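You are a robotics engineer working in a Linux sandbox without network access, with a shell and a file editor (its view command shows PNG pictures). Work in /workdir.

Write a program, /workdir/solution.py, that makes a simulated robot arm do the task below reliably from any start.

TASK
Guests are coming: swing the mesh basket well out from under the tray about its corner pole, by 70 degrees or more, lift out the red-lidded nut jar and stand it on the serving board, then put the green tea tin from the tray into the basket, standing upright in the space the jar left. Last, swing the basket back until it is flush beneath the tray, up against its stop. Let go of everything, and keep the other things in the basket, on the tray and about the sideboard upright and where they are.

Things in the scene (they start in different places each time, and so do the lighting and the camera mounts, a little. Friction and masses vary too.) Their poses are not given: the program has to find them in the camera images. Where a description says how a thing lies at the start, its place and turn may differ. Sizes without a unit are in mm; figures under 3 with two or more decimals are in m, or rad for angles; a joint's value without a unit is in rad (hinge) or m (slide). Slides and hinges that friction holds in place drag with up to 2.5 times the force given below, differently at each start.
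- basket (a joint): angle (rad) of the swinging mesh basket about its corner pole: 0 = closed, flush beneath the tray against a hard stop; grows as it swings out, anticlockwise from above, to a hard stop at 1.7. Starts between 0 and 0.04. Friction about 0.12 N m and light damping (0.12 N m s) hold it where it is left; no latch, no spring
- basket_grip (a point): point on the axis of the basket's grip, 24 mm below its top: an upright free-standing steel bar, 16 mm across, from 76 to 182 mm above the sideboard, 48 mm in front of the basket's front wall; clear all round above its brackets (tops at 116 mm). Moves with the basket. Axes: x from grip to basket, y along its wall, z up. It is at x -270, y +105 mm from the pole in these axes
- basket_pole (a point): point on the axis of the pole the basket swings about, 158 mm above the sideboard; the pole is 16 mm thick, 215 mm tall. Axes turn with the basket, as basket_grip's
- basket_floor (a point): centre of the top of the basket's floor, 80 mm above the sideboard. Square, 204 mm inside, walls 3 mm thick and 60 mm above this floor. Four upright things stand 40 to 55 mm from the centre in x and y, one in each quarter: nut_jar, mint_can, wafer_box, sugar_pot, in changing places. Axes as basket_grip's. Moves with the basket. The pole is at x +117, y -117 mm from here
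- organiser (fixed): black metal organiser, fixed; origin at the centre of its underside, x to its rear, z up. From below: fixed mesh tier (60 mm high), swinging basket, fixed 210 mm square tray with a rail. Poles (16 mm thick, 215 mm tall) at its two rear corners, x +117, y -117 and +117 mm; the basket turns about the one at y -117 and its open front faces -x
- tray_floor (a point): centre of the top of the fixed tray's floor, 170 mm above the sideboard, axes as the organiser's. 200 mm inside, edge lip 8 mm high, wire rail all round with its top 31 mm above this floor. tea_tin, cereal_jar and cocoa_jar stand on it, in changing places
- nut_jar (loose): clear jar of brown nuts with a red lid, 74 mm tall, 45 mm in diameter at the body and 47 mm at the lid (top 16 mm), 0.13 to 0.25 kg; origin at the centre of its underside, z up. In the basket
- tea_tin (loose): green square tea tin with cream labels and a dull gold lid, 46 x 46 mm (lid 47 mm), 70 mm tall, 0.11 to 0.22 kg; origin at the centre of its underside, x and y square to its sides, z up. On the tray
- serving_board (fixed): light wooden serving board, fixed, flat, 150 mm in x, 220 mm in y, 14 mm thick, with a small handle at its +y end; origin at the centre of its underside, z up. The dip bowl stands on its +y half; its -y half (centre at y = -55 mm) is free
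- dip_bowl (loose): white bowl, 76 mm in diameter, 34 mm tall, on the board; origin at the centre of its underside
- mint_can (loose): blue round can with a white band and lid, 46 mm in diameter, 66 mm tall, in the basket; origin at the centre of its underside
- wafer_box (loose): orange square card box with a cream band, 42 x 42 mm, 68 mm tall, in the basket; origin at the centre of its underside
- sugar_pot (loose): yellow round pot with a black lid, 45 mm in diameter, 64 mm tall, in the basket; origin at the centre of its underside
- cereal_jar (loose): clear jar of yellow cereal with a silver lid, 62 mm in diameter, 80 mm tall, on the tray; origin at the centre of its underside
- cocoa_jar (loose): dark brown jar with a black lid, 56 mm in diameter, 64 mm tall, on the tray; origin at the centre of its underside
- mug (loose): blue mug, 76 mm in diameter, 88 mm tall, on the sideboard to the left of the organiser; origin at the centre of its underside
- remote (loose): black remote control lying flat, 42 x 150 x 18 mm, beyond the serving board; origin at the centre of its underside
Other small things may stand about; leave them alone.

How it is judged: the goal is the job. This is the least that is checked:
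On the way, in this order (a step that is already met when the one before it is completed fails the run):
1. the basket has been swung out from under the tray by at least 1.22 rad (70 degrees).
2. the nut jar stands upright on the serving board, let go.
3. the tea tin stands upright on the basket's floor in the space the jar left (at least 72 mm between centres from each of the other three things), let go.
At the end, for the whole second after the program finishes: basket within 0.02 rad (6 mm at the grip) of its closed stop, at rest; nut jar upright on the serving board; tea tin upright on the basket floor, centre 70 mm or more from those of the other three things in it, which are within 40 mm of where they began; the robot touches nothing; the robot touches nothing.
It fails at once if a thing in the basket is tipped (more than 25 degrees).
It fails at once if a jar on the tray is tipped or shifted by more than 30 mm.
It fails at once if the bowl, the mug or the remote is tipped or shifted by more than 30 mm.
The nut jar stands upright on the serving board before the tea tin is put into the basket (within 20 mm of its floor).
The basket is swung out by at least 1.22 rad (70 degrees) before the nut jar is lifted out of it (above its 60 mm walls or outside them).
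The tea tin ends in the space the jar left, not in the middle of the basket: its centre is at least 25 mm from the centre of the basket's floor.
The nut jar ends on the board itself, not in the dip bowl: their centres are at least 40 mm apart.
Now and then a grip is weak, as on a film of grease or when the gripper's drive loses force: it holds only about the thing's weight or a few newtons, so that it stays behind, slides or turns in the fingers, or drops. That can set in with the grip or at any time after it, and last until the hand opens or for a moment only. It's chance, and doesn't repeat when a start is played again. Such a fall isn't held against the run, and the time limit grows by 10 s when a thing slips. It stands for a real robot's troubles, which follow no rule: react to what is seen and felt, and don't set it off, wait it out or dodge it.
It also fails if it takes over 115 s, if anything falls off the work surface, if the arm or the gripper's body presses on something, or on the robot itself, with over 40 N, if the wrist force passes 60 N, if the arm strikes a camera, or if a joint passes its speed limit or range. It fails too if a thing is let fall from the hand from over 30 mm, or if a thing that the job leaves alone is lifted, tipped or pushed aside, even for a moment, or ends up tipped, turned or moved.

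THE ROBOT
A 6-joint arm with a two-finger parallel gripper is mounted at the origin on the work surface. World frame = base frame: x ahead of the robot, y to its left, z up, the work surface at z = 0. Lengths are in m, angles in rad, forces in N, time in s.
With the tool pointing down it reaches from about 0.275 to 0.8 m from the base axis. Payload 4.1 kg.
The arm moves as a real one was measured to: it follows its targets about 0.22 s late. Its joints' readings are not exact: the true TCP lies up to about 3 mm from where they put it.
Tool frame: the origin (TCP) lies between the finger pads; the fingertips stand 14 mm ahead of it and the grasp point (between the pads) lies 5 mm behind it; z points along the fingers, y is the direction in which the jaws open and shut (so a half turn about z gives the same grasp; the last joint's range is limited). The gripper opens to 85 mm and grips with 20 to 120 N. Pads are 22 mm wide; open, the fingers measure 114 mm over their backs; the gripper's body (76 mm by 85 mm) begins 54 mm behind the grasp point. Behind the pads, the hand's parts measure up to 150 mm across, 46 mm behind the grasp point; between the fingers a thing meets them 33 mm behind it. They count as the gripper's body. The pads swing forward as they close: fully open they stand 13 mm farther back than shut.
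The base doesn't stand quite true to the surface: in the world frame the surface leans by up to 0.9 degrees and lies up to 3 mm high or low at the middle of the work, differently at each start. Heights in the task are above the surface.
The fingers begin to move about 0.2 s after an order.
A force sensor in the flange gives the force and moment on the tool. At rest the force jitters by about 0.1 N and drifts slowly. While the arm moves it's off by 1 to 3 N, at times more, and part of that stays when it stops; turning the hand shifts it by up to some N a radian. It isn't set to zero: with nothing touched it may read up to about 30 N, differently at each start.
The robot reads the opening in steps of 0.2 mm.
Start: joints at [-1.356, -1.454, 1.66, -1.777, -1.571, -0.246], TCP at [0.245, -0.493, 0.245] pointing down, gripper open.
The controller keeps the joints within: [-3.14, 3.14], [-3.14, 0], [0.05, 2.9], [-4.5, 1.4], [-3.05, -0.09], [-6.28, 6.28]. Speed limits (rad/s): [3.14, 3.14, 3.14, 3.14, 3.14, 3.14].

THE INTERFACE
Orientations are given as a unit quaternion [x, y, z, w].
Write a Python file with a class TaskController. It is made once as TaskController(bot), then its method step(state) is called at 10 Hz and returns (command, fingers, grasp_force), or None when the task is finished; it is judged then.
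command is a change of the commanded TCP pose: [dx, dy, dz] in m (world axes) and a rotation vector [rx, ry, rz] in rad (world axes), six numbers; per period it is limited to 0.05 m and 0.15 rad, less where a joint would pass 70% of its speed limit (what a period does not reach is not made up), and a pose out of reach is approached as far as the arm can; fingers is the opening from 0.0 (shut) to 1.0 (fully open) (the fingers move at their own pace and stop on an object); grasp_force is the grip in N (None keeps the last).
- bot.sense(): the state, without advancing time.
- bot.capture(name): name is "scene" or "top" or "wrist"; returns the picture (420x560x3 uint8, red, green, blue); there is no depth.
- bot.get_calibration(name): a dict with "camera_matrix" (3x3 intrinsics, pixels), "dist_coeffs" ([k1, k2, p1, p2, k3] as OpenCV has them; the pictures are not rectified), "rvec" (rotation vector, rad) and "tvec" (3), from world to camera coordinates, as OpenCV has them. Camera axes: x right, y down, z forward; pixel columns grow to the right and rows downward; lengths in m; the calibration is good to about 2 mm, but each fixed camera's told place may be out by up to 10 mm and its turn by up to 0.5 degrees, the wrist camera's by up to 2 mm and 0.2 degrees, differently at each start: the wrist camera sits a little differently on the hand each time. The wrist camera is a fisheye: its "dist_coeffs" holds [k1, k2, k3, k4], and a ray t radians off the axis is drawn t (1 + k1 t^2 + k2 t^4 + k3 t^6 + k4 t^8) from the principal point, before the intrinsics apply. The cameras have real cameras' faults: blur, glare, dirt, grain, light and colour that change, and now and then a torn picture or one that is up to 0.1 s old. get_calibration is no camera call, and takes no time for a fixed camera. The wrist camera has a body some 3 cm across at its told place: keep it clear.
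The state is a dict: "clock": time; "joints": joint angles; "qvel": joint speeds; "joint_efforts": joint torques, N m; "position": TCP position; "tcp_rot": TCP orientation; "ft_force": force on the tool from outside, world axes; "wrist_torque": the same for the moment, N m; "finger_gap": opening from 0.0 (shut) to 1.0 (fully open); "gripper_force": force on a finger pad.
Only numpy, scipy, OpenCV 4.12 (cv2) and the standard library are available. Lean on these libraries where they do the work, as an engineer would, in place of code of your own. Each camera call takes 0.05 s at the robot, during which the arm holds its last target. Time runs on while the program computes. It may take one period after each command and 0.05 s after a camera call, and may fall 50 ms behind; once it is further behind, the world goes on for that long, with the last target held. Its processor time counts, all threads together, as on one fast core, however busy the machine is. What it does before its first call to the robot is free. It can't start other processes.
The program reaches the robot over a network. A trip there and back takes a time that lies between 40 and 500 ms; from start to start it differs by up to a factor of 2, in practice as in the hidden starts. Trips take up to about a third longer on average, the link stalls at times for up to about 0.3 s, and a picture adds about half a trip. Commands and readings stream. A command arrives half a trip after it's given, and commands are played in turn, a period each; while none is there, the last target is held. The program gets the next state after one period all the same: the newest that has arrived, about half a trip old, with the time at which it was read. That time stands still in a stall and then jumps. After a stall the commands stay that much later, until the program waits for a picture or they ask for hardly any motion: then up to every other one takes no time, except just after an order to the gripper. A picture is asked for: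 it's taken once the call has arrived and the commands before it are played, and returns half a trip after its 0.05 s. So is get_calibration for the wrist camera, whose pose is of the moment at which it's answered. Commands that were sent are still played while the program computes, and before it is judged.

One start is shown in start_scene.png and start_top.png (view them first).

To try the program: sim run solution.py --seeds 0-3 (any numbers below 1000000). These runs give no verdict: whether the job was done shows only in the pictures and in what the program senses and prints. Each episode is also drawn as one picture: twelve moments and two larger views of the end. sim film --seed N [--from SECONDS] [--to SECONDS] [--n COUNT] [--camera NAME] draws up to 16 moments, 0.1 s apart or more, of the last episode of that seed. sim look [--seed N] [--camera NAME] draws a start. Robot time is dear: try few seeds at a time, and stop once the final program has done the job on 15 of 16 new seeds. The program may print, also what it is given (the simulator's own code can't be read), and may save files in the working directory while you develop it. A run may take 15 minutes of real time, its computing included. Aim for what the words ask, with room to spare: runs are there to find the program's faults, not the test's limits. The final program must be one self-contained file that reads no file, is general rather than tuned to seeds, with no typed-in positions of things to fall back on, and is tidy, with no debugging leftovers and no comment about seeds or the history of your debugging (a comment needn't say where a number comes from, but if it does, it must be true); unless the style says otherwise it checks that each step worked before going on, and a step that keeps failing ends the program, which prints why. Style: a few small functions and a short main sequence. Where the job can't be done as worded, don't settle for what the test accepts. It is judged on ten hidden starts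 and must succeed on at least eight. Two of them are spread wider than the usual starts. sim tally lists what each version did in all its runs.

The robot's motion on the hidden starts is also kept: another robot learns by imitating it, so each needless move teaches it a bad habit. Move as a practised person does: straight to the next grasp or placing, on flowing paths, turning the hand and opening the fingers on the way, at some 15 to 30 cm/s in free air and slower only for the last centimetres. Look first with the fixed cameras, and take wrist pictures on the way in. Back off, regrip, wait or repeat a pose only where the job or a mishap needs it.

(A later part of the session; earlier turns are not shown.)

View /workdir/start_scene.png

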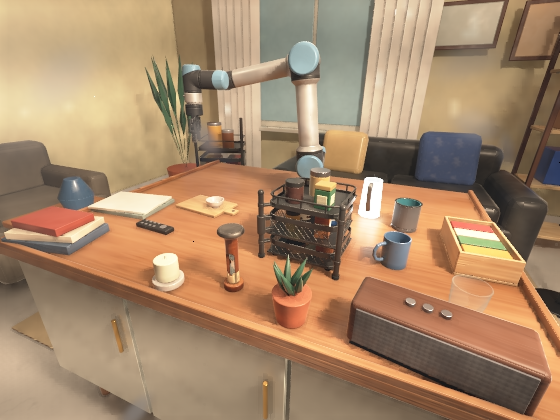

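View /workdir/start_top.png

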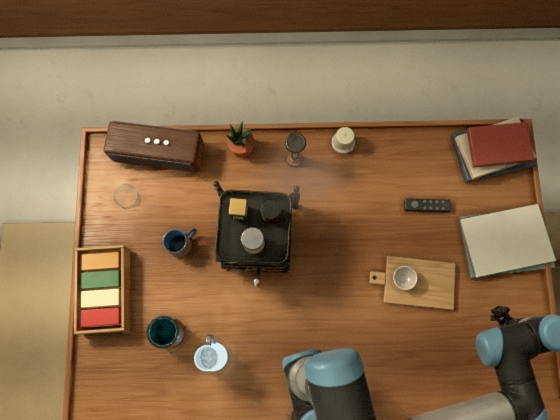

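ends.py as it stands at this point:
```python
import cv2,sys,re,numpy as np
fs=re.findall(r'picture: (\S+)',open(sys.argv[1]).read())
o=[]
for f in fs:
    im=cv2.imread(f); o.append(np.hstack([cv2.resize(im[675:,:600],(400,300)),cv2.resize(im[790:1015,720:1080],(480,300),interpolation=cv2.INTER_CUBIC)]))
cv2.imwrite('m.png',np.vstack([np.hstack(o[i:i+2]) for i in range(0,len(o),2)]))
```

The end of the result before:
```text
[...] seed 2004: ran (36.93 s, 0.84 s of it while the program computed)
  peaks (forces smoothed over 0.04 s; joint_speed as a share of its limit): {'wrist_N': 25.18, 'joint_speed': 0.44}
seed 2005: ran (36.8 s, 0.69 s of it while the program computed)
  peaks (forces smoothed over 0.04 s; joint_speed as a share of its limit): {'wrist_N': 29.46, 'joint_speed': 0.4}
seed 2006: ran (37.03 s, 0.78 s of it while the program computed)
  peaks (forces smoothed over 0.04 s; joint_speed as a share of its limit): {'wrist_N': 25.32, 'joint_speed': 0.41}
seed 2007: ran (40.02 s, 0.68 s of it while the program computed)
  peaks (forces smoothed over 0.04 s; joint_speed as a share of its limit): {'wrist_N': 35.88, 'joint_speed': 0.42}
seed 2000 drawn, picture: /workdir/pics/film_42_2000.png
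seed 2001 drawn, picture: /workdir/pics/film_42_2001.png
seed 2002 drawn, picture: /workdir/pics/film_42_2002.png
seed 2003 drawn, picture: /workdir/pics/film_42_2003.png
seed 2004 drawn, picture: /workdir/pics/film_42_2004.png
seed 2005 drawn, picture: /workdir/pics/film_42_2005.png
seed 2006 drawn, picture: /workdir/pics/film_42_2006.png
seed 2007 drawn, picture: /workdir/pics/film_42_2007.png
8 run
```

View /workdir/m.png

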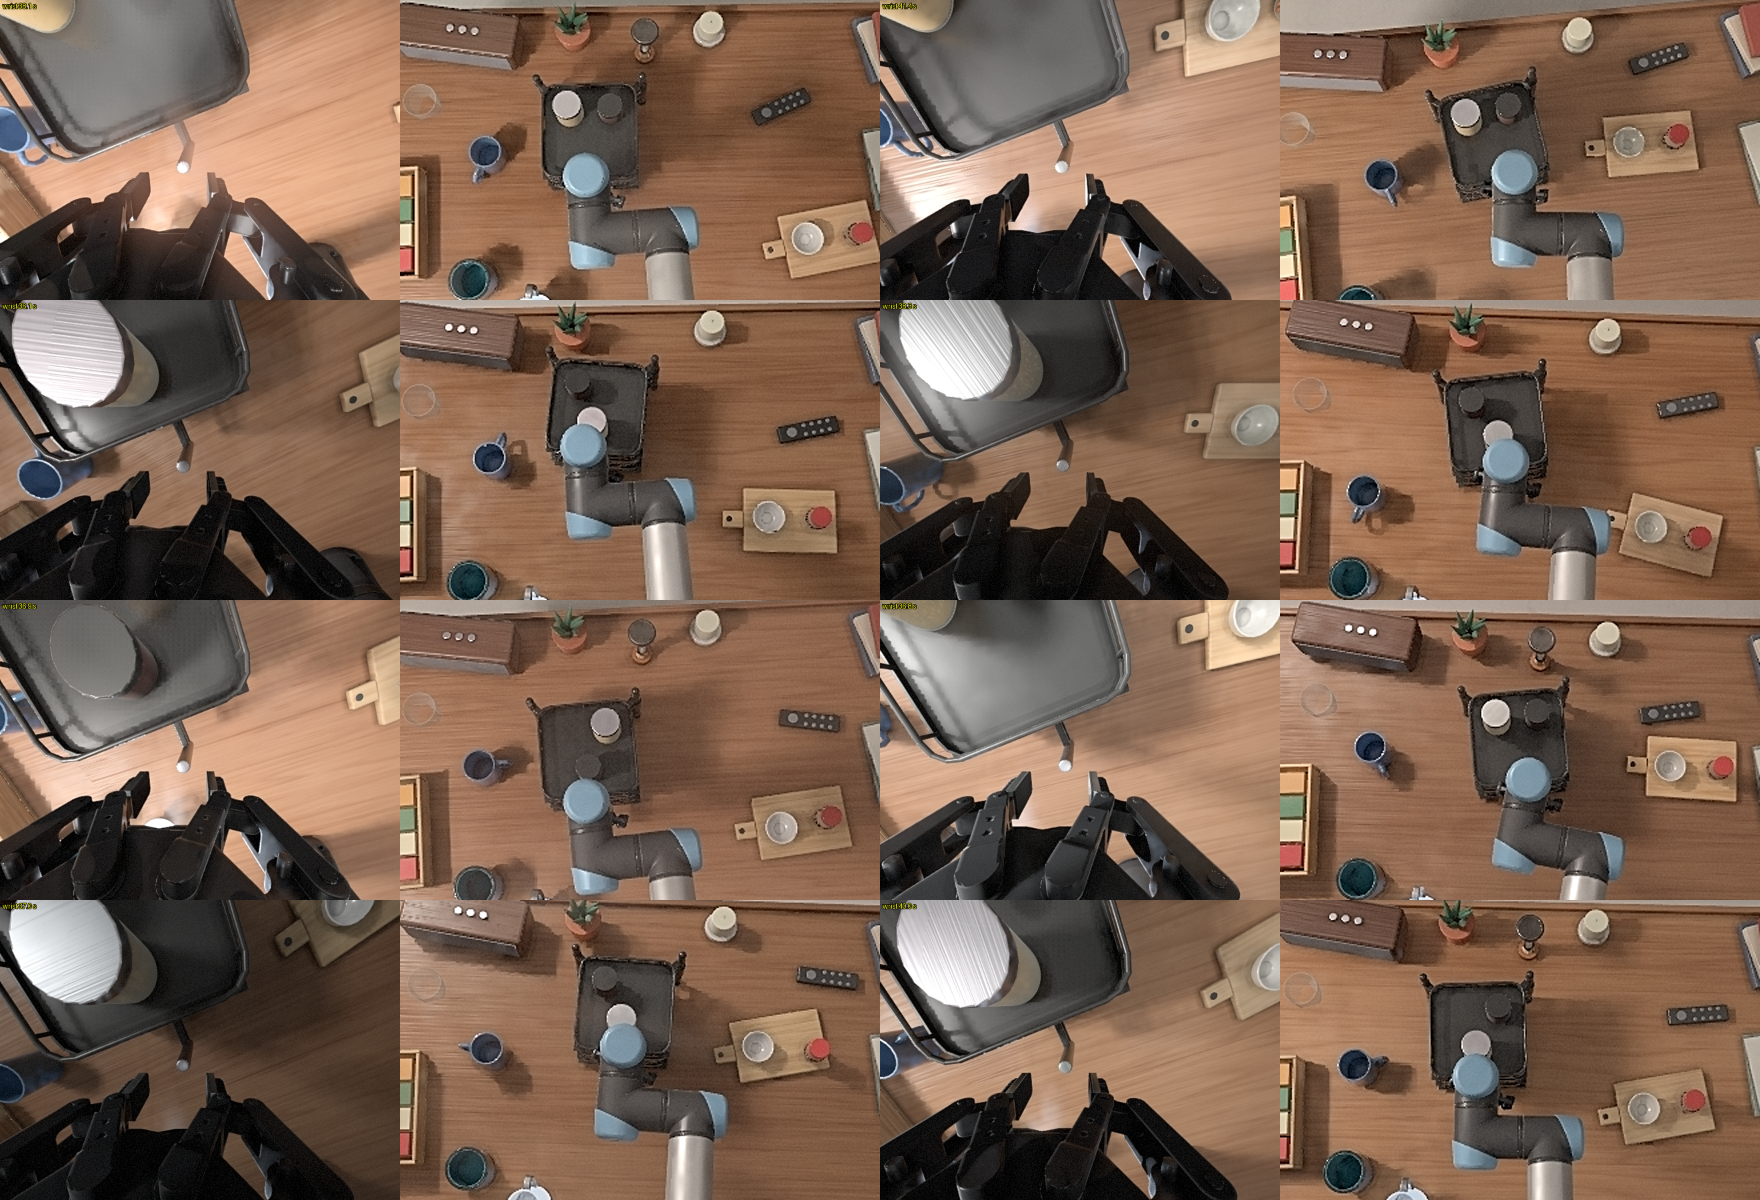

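```bash
cd /workdir; sim run solution.py --seeds 2008-2015 | tee final2.log | grep -v drawn | cut -c1-150; python3 ends.py final2.log
python3 - <<'E'
import cv2,numpy as np
o=[]
for s in (2001,2002,2003,2006):
    im=cv2.imread(f'pics/film_42_{s}.png'); o.append(np.hstack([cv2.resize(t,None,fx=1.6,fy=1.6,interpolation=cv2.INTER_CUBIC) for t in (im[:225,:300],im[450:675,900:])]))
cv2.imwrite('m2.png',np.vstack([np.hstack(o[:2]),np.hstack(o[2:])]))
E
```

View /workdir/m.png

View /workdir/m2.png

```text
seed 2008: ran (38.49 s, 1.05 s of it while the program computed)
  peaks (forces smoothed over 0.04 s; joint_speed as a share of its limit): {'wrist_N': 40.93, 'joint_speed': 0.44}
seed 2009: ran (38.5 s, 0.94 s of it while the program computed)
  peaks (forces smoothed over 0.04 s; joint_speed as a share of its limit): {'wrist_N': 27.56, 'joint_speed': 0.46}
seed 2010: ran (37.43 s, 0.99 s of it while the program computed)
  peaks (forces smoothed over 0.04 s; joint_speed as a share of its limit): {'wrist_N': 32.74, 'joint_speed': 0.44}
seed 2011: ran (38.03 s, 0.91 s of it while the program computed)
  peaks (forces smoothed over 0.04 s; joint_speed as a share of its limit): {'wrist_N': 30.5, 'joint_speed': 0.46}
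seed 2012: ran (37.51 s, 0.74 s of it while the program computed)
  peaks (forces smoothed over 0.04 s; joint_speed as a share of its limit): {'wrist_N': 19.06, 'joint_speed': 0.44}
seed 2013: ran (37.43 s, 0.72 s of it while the program computed)
  peaks (forces smoothed over 0.04 s; joint_speed as a share of its limit): {'wrist_N': 28.63, 'joint_speed': 0.43}
seed 2014: ran (39.87 s, 0.72 s of it while the program computed)
  peaks (forces smoothed over 0.04 s; joint_speed as a share of its limit): {'wrist_N': 29.38, 'joint_speed': 0.43}
seed 2015: ran (35.72 s, 0.68 s of it while the program computed)
  peaks (forces smoothed over 0.04 s; joint_speed as a share of its limit): {'wrist_N': 25.35, 'joint_speed': 0.4}
8 run
```

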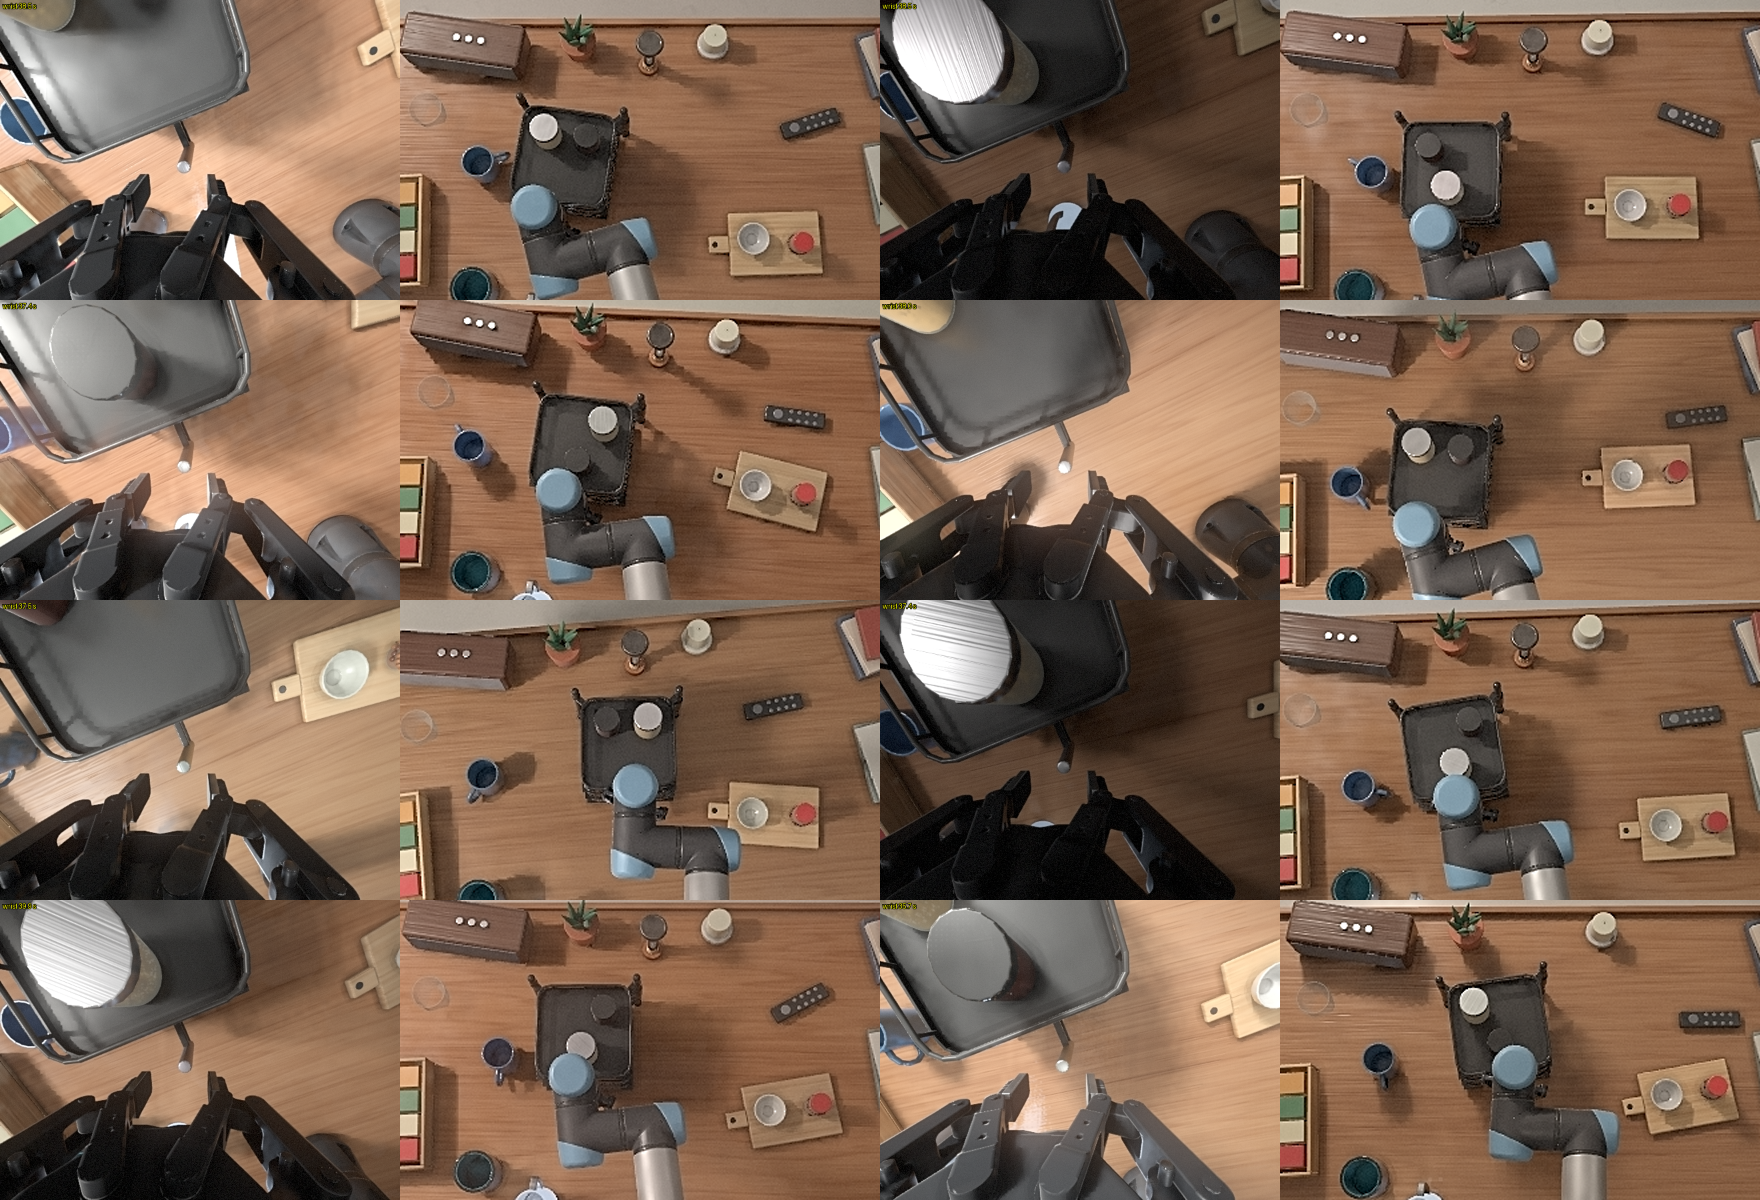

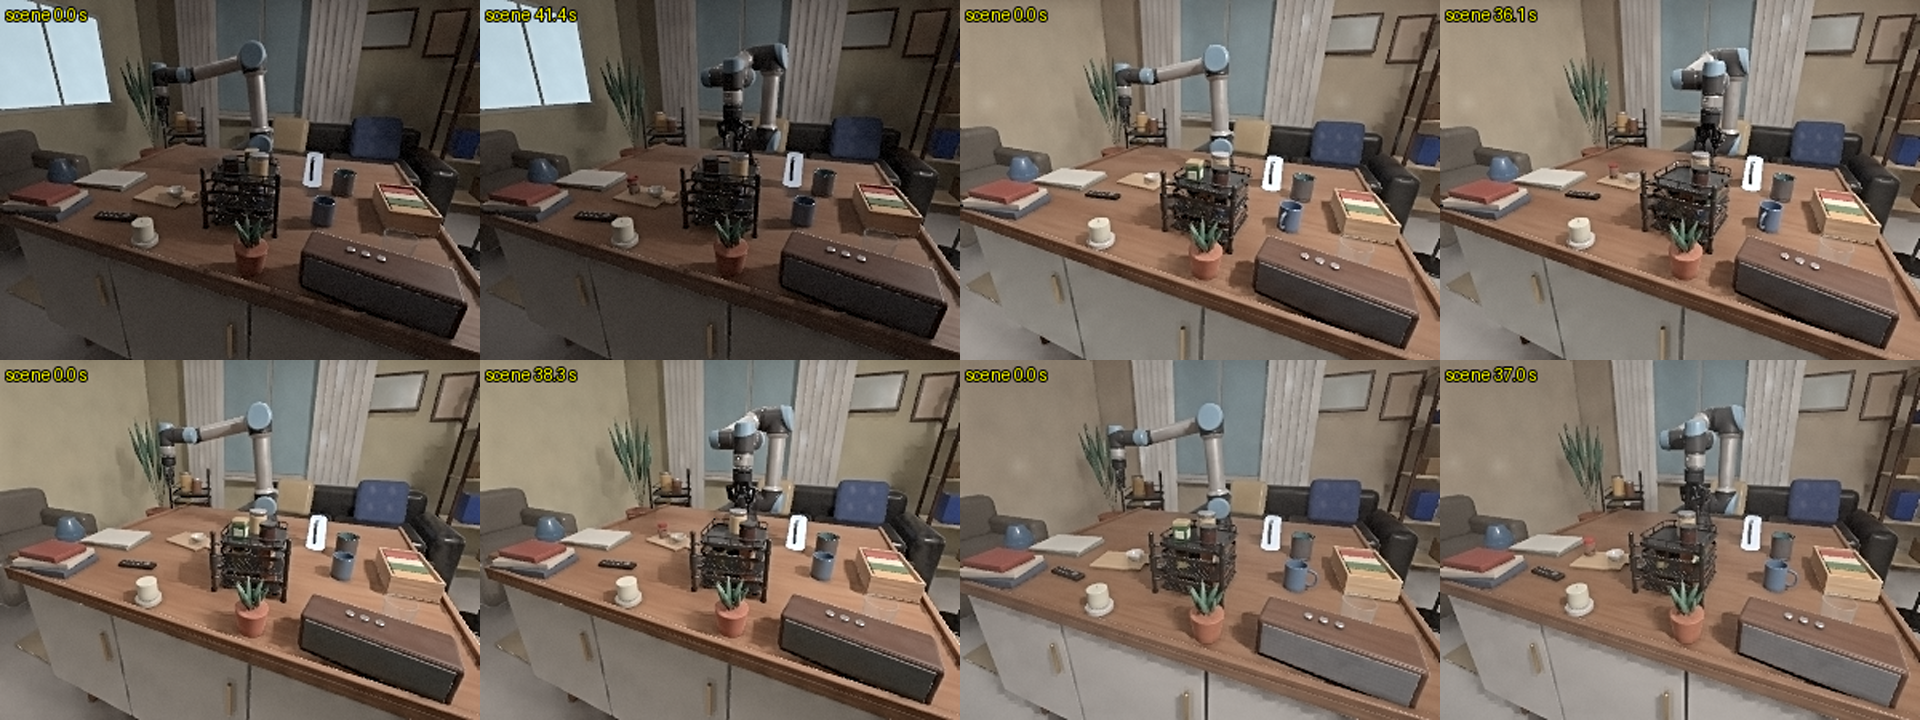

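```bash
cd /workdir; rm -f f3.log; cat final.log final2.log | grep ': ran' | sed 's/seed \([0-9]*\): ran (\([0-9.]*\).*/\1 \2/' | while read s t; do a=$(python3 -c "print(round($t-7.0,1))"); sim film --seed $s --from $a --to $a --n 1 --camera top >> f3.log 2>&1; done; tail -2 f3.log
python3 - <<'E'
import cv2,re,numpy as np
o=[]
for f in re.findall(r'(/workdir/\S+png)',open('f3.log').read()):
    im=cv2.imread(f); h,w=im.shape[:2]; o.append(cv2.resize(im[int(.33*h):int(.76*h),int(.3*w):int(.84*w)],(480,288),interpolation=cv2.INTER_CUBIC))
print(len(o),h,w)
cv2.imwrite('m.png',np.vstack([np.hstack(o[i:i+4]) for i in range(0,16,4)]))
E
sim tally | cut -c1-200 | tail -30; grep -n 'print' solution.py
```

View /workdir/m.png

```text
picture: /workdir/pics/part_14_2014.png
picture: /workdir/pics/part_15_2015.png
16 450 1200
version 1, probe.py: 8 runs, on seeds 0-7; peak wrist force 0 N, highest fall 0 mm, largest shift of a thing to be left alone 0 mm
version 2, p2.py: 4 runs, on seeds 0-3; peak wrist force 1 N, highest fall 0 mm, largest shift of a thing to be left alone 0 mm
version 3, dev.py: 2 runs, on seeds 0-1; peak wrist force 61 N, highest fall 0 mm, largest shift of a thing to be left alone 7 mm
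version 4, dev.py: 4 runs, on seeds 0-3; peak wrist force 60 N, highest fall 0 mm, largest shift of a thing to be left alone 332 mm
version 5, dev.py: 4 runs, on seeds 2-5; peak wrist force 32 N, highest fall 0 mm, largest shift of a thing to be left alone 6 mm
version 6, hit.py: 2 runs, on seeds 3-4; peak wrist force 40 N, highest fall 1 mm, largest shift of a thing to be left alone 6 mm
version 7, dev.py: 8 runs, on seeds 126-133; peak wrist force 43 N, highest fall 0 mm, largest shift of a thing to be left alone 8 mm
version 8, hit.py: 2 runs, on seeds 0-1; peak wrist force 28 N, highest fall 0 mm, largest shift of a thing to be left alone 7 mm
version 9, solution.py as it stands: 16 runs, on seeds 2000-2015; peak wrist force 41 N, highest fall 0 mm, largest shift of a thing to be left alone 9 mm
639:            print(f"The {thing.name} slipped from the hand.")
683:            print(f"Stopped: {reason}.")
```

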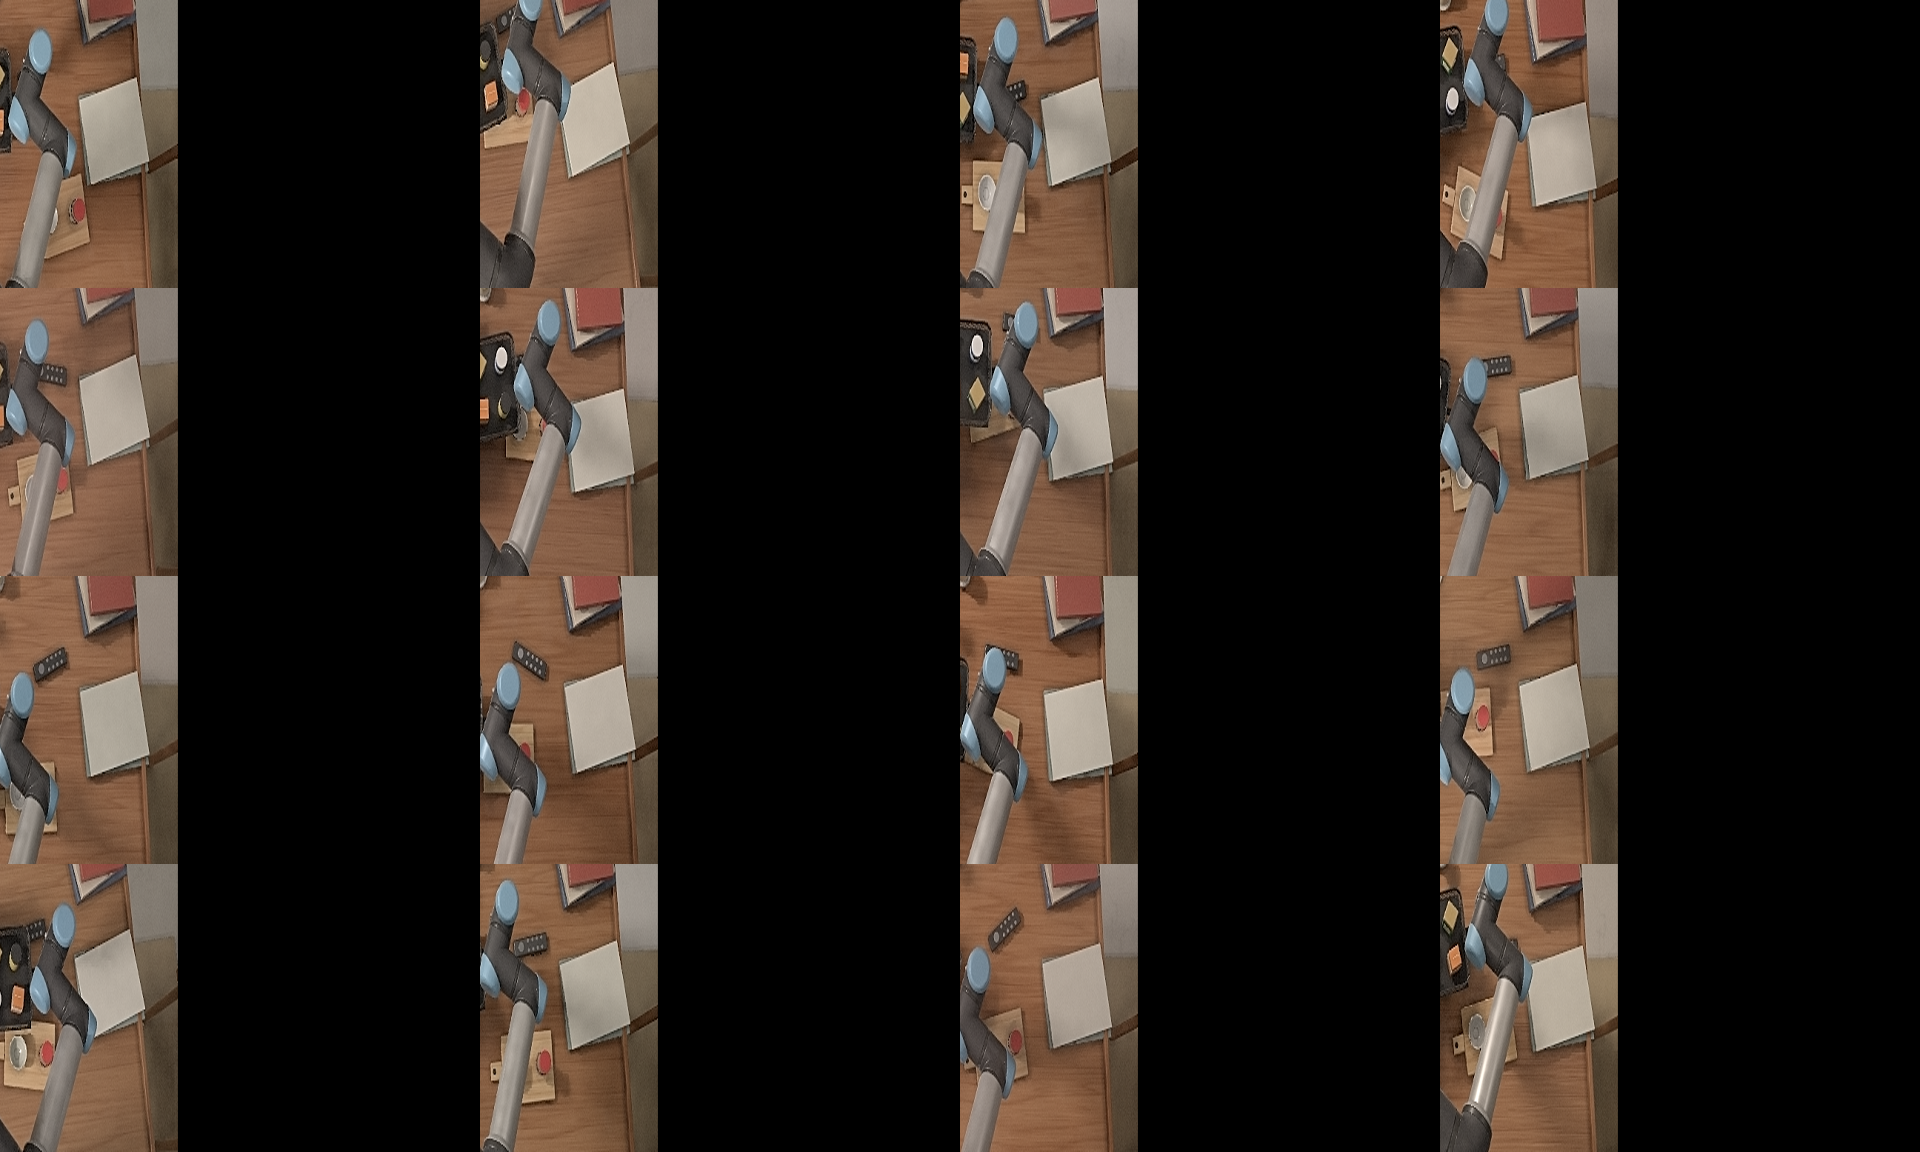

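```bash
cd /workdir; python3 - <<'E'
import cv2,re,numpy as np
o=[cv2.resize(cv2.imread(f)[150:320,190:460],(480,300),interpolation=cv2.INTER_CUBIC) for f in re.findall(r'(/workdir/\S+png)',open('f3.log').read())]
cv2.imwrite('m.png',np.vstack([np.hstack(o[i:i+4]) for i in range(0,16,4)]))
E
```

View /workdir/m.png

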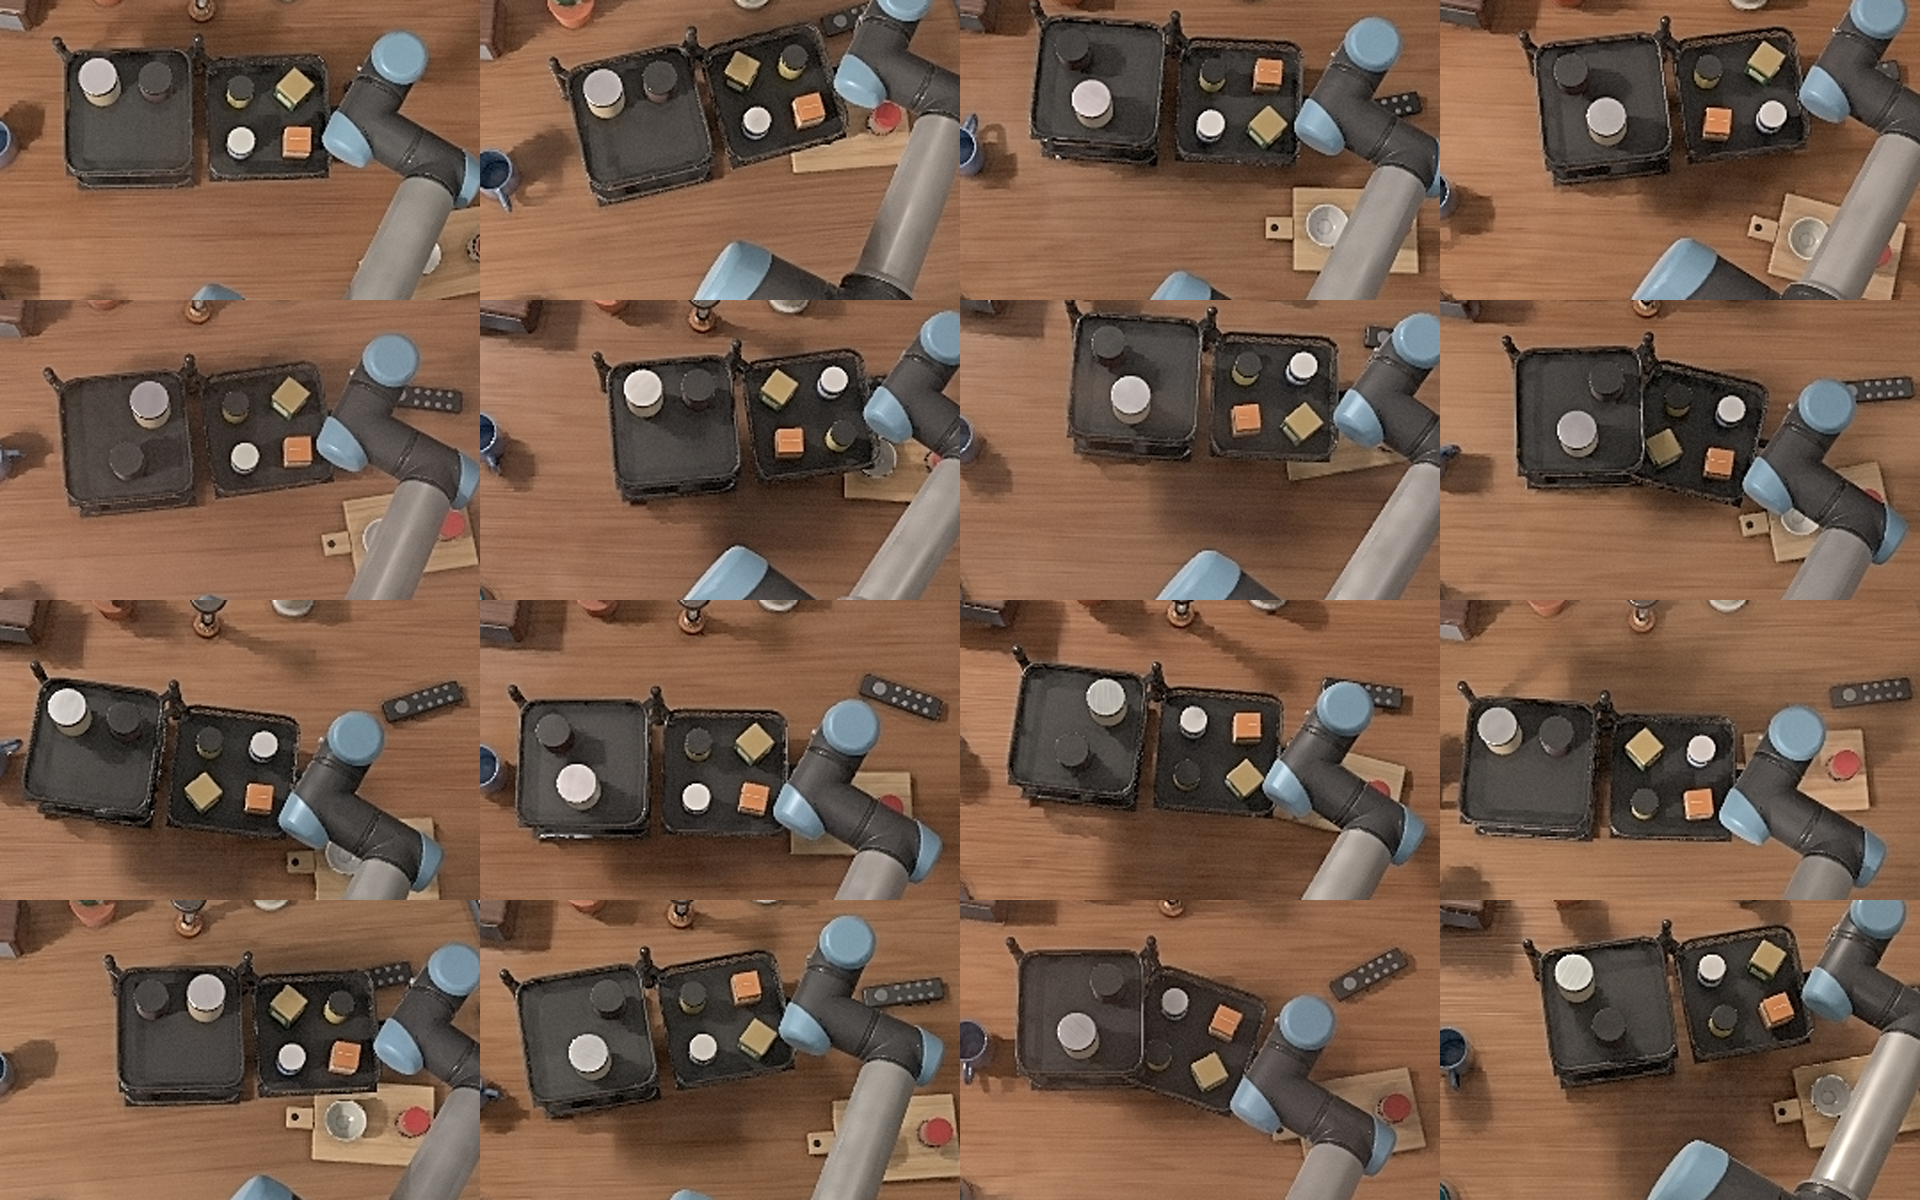

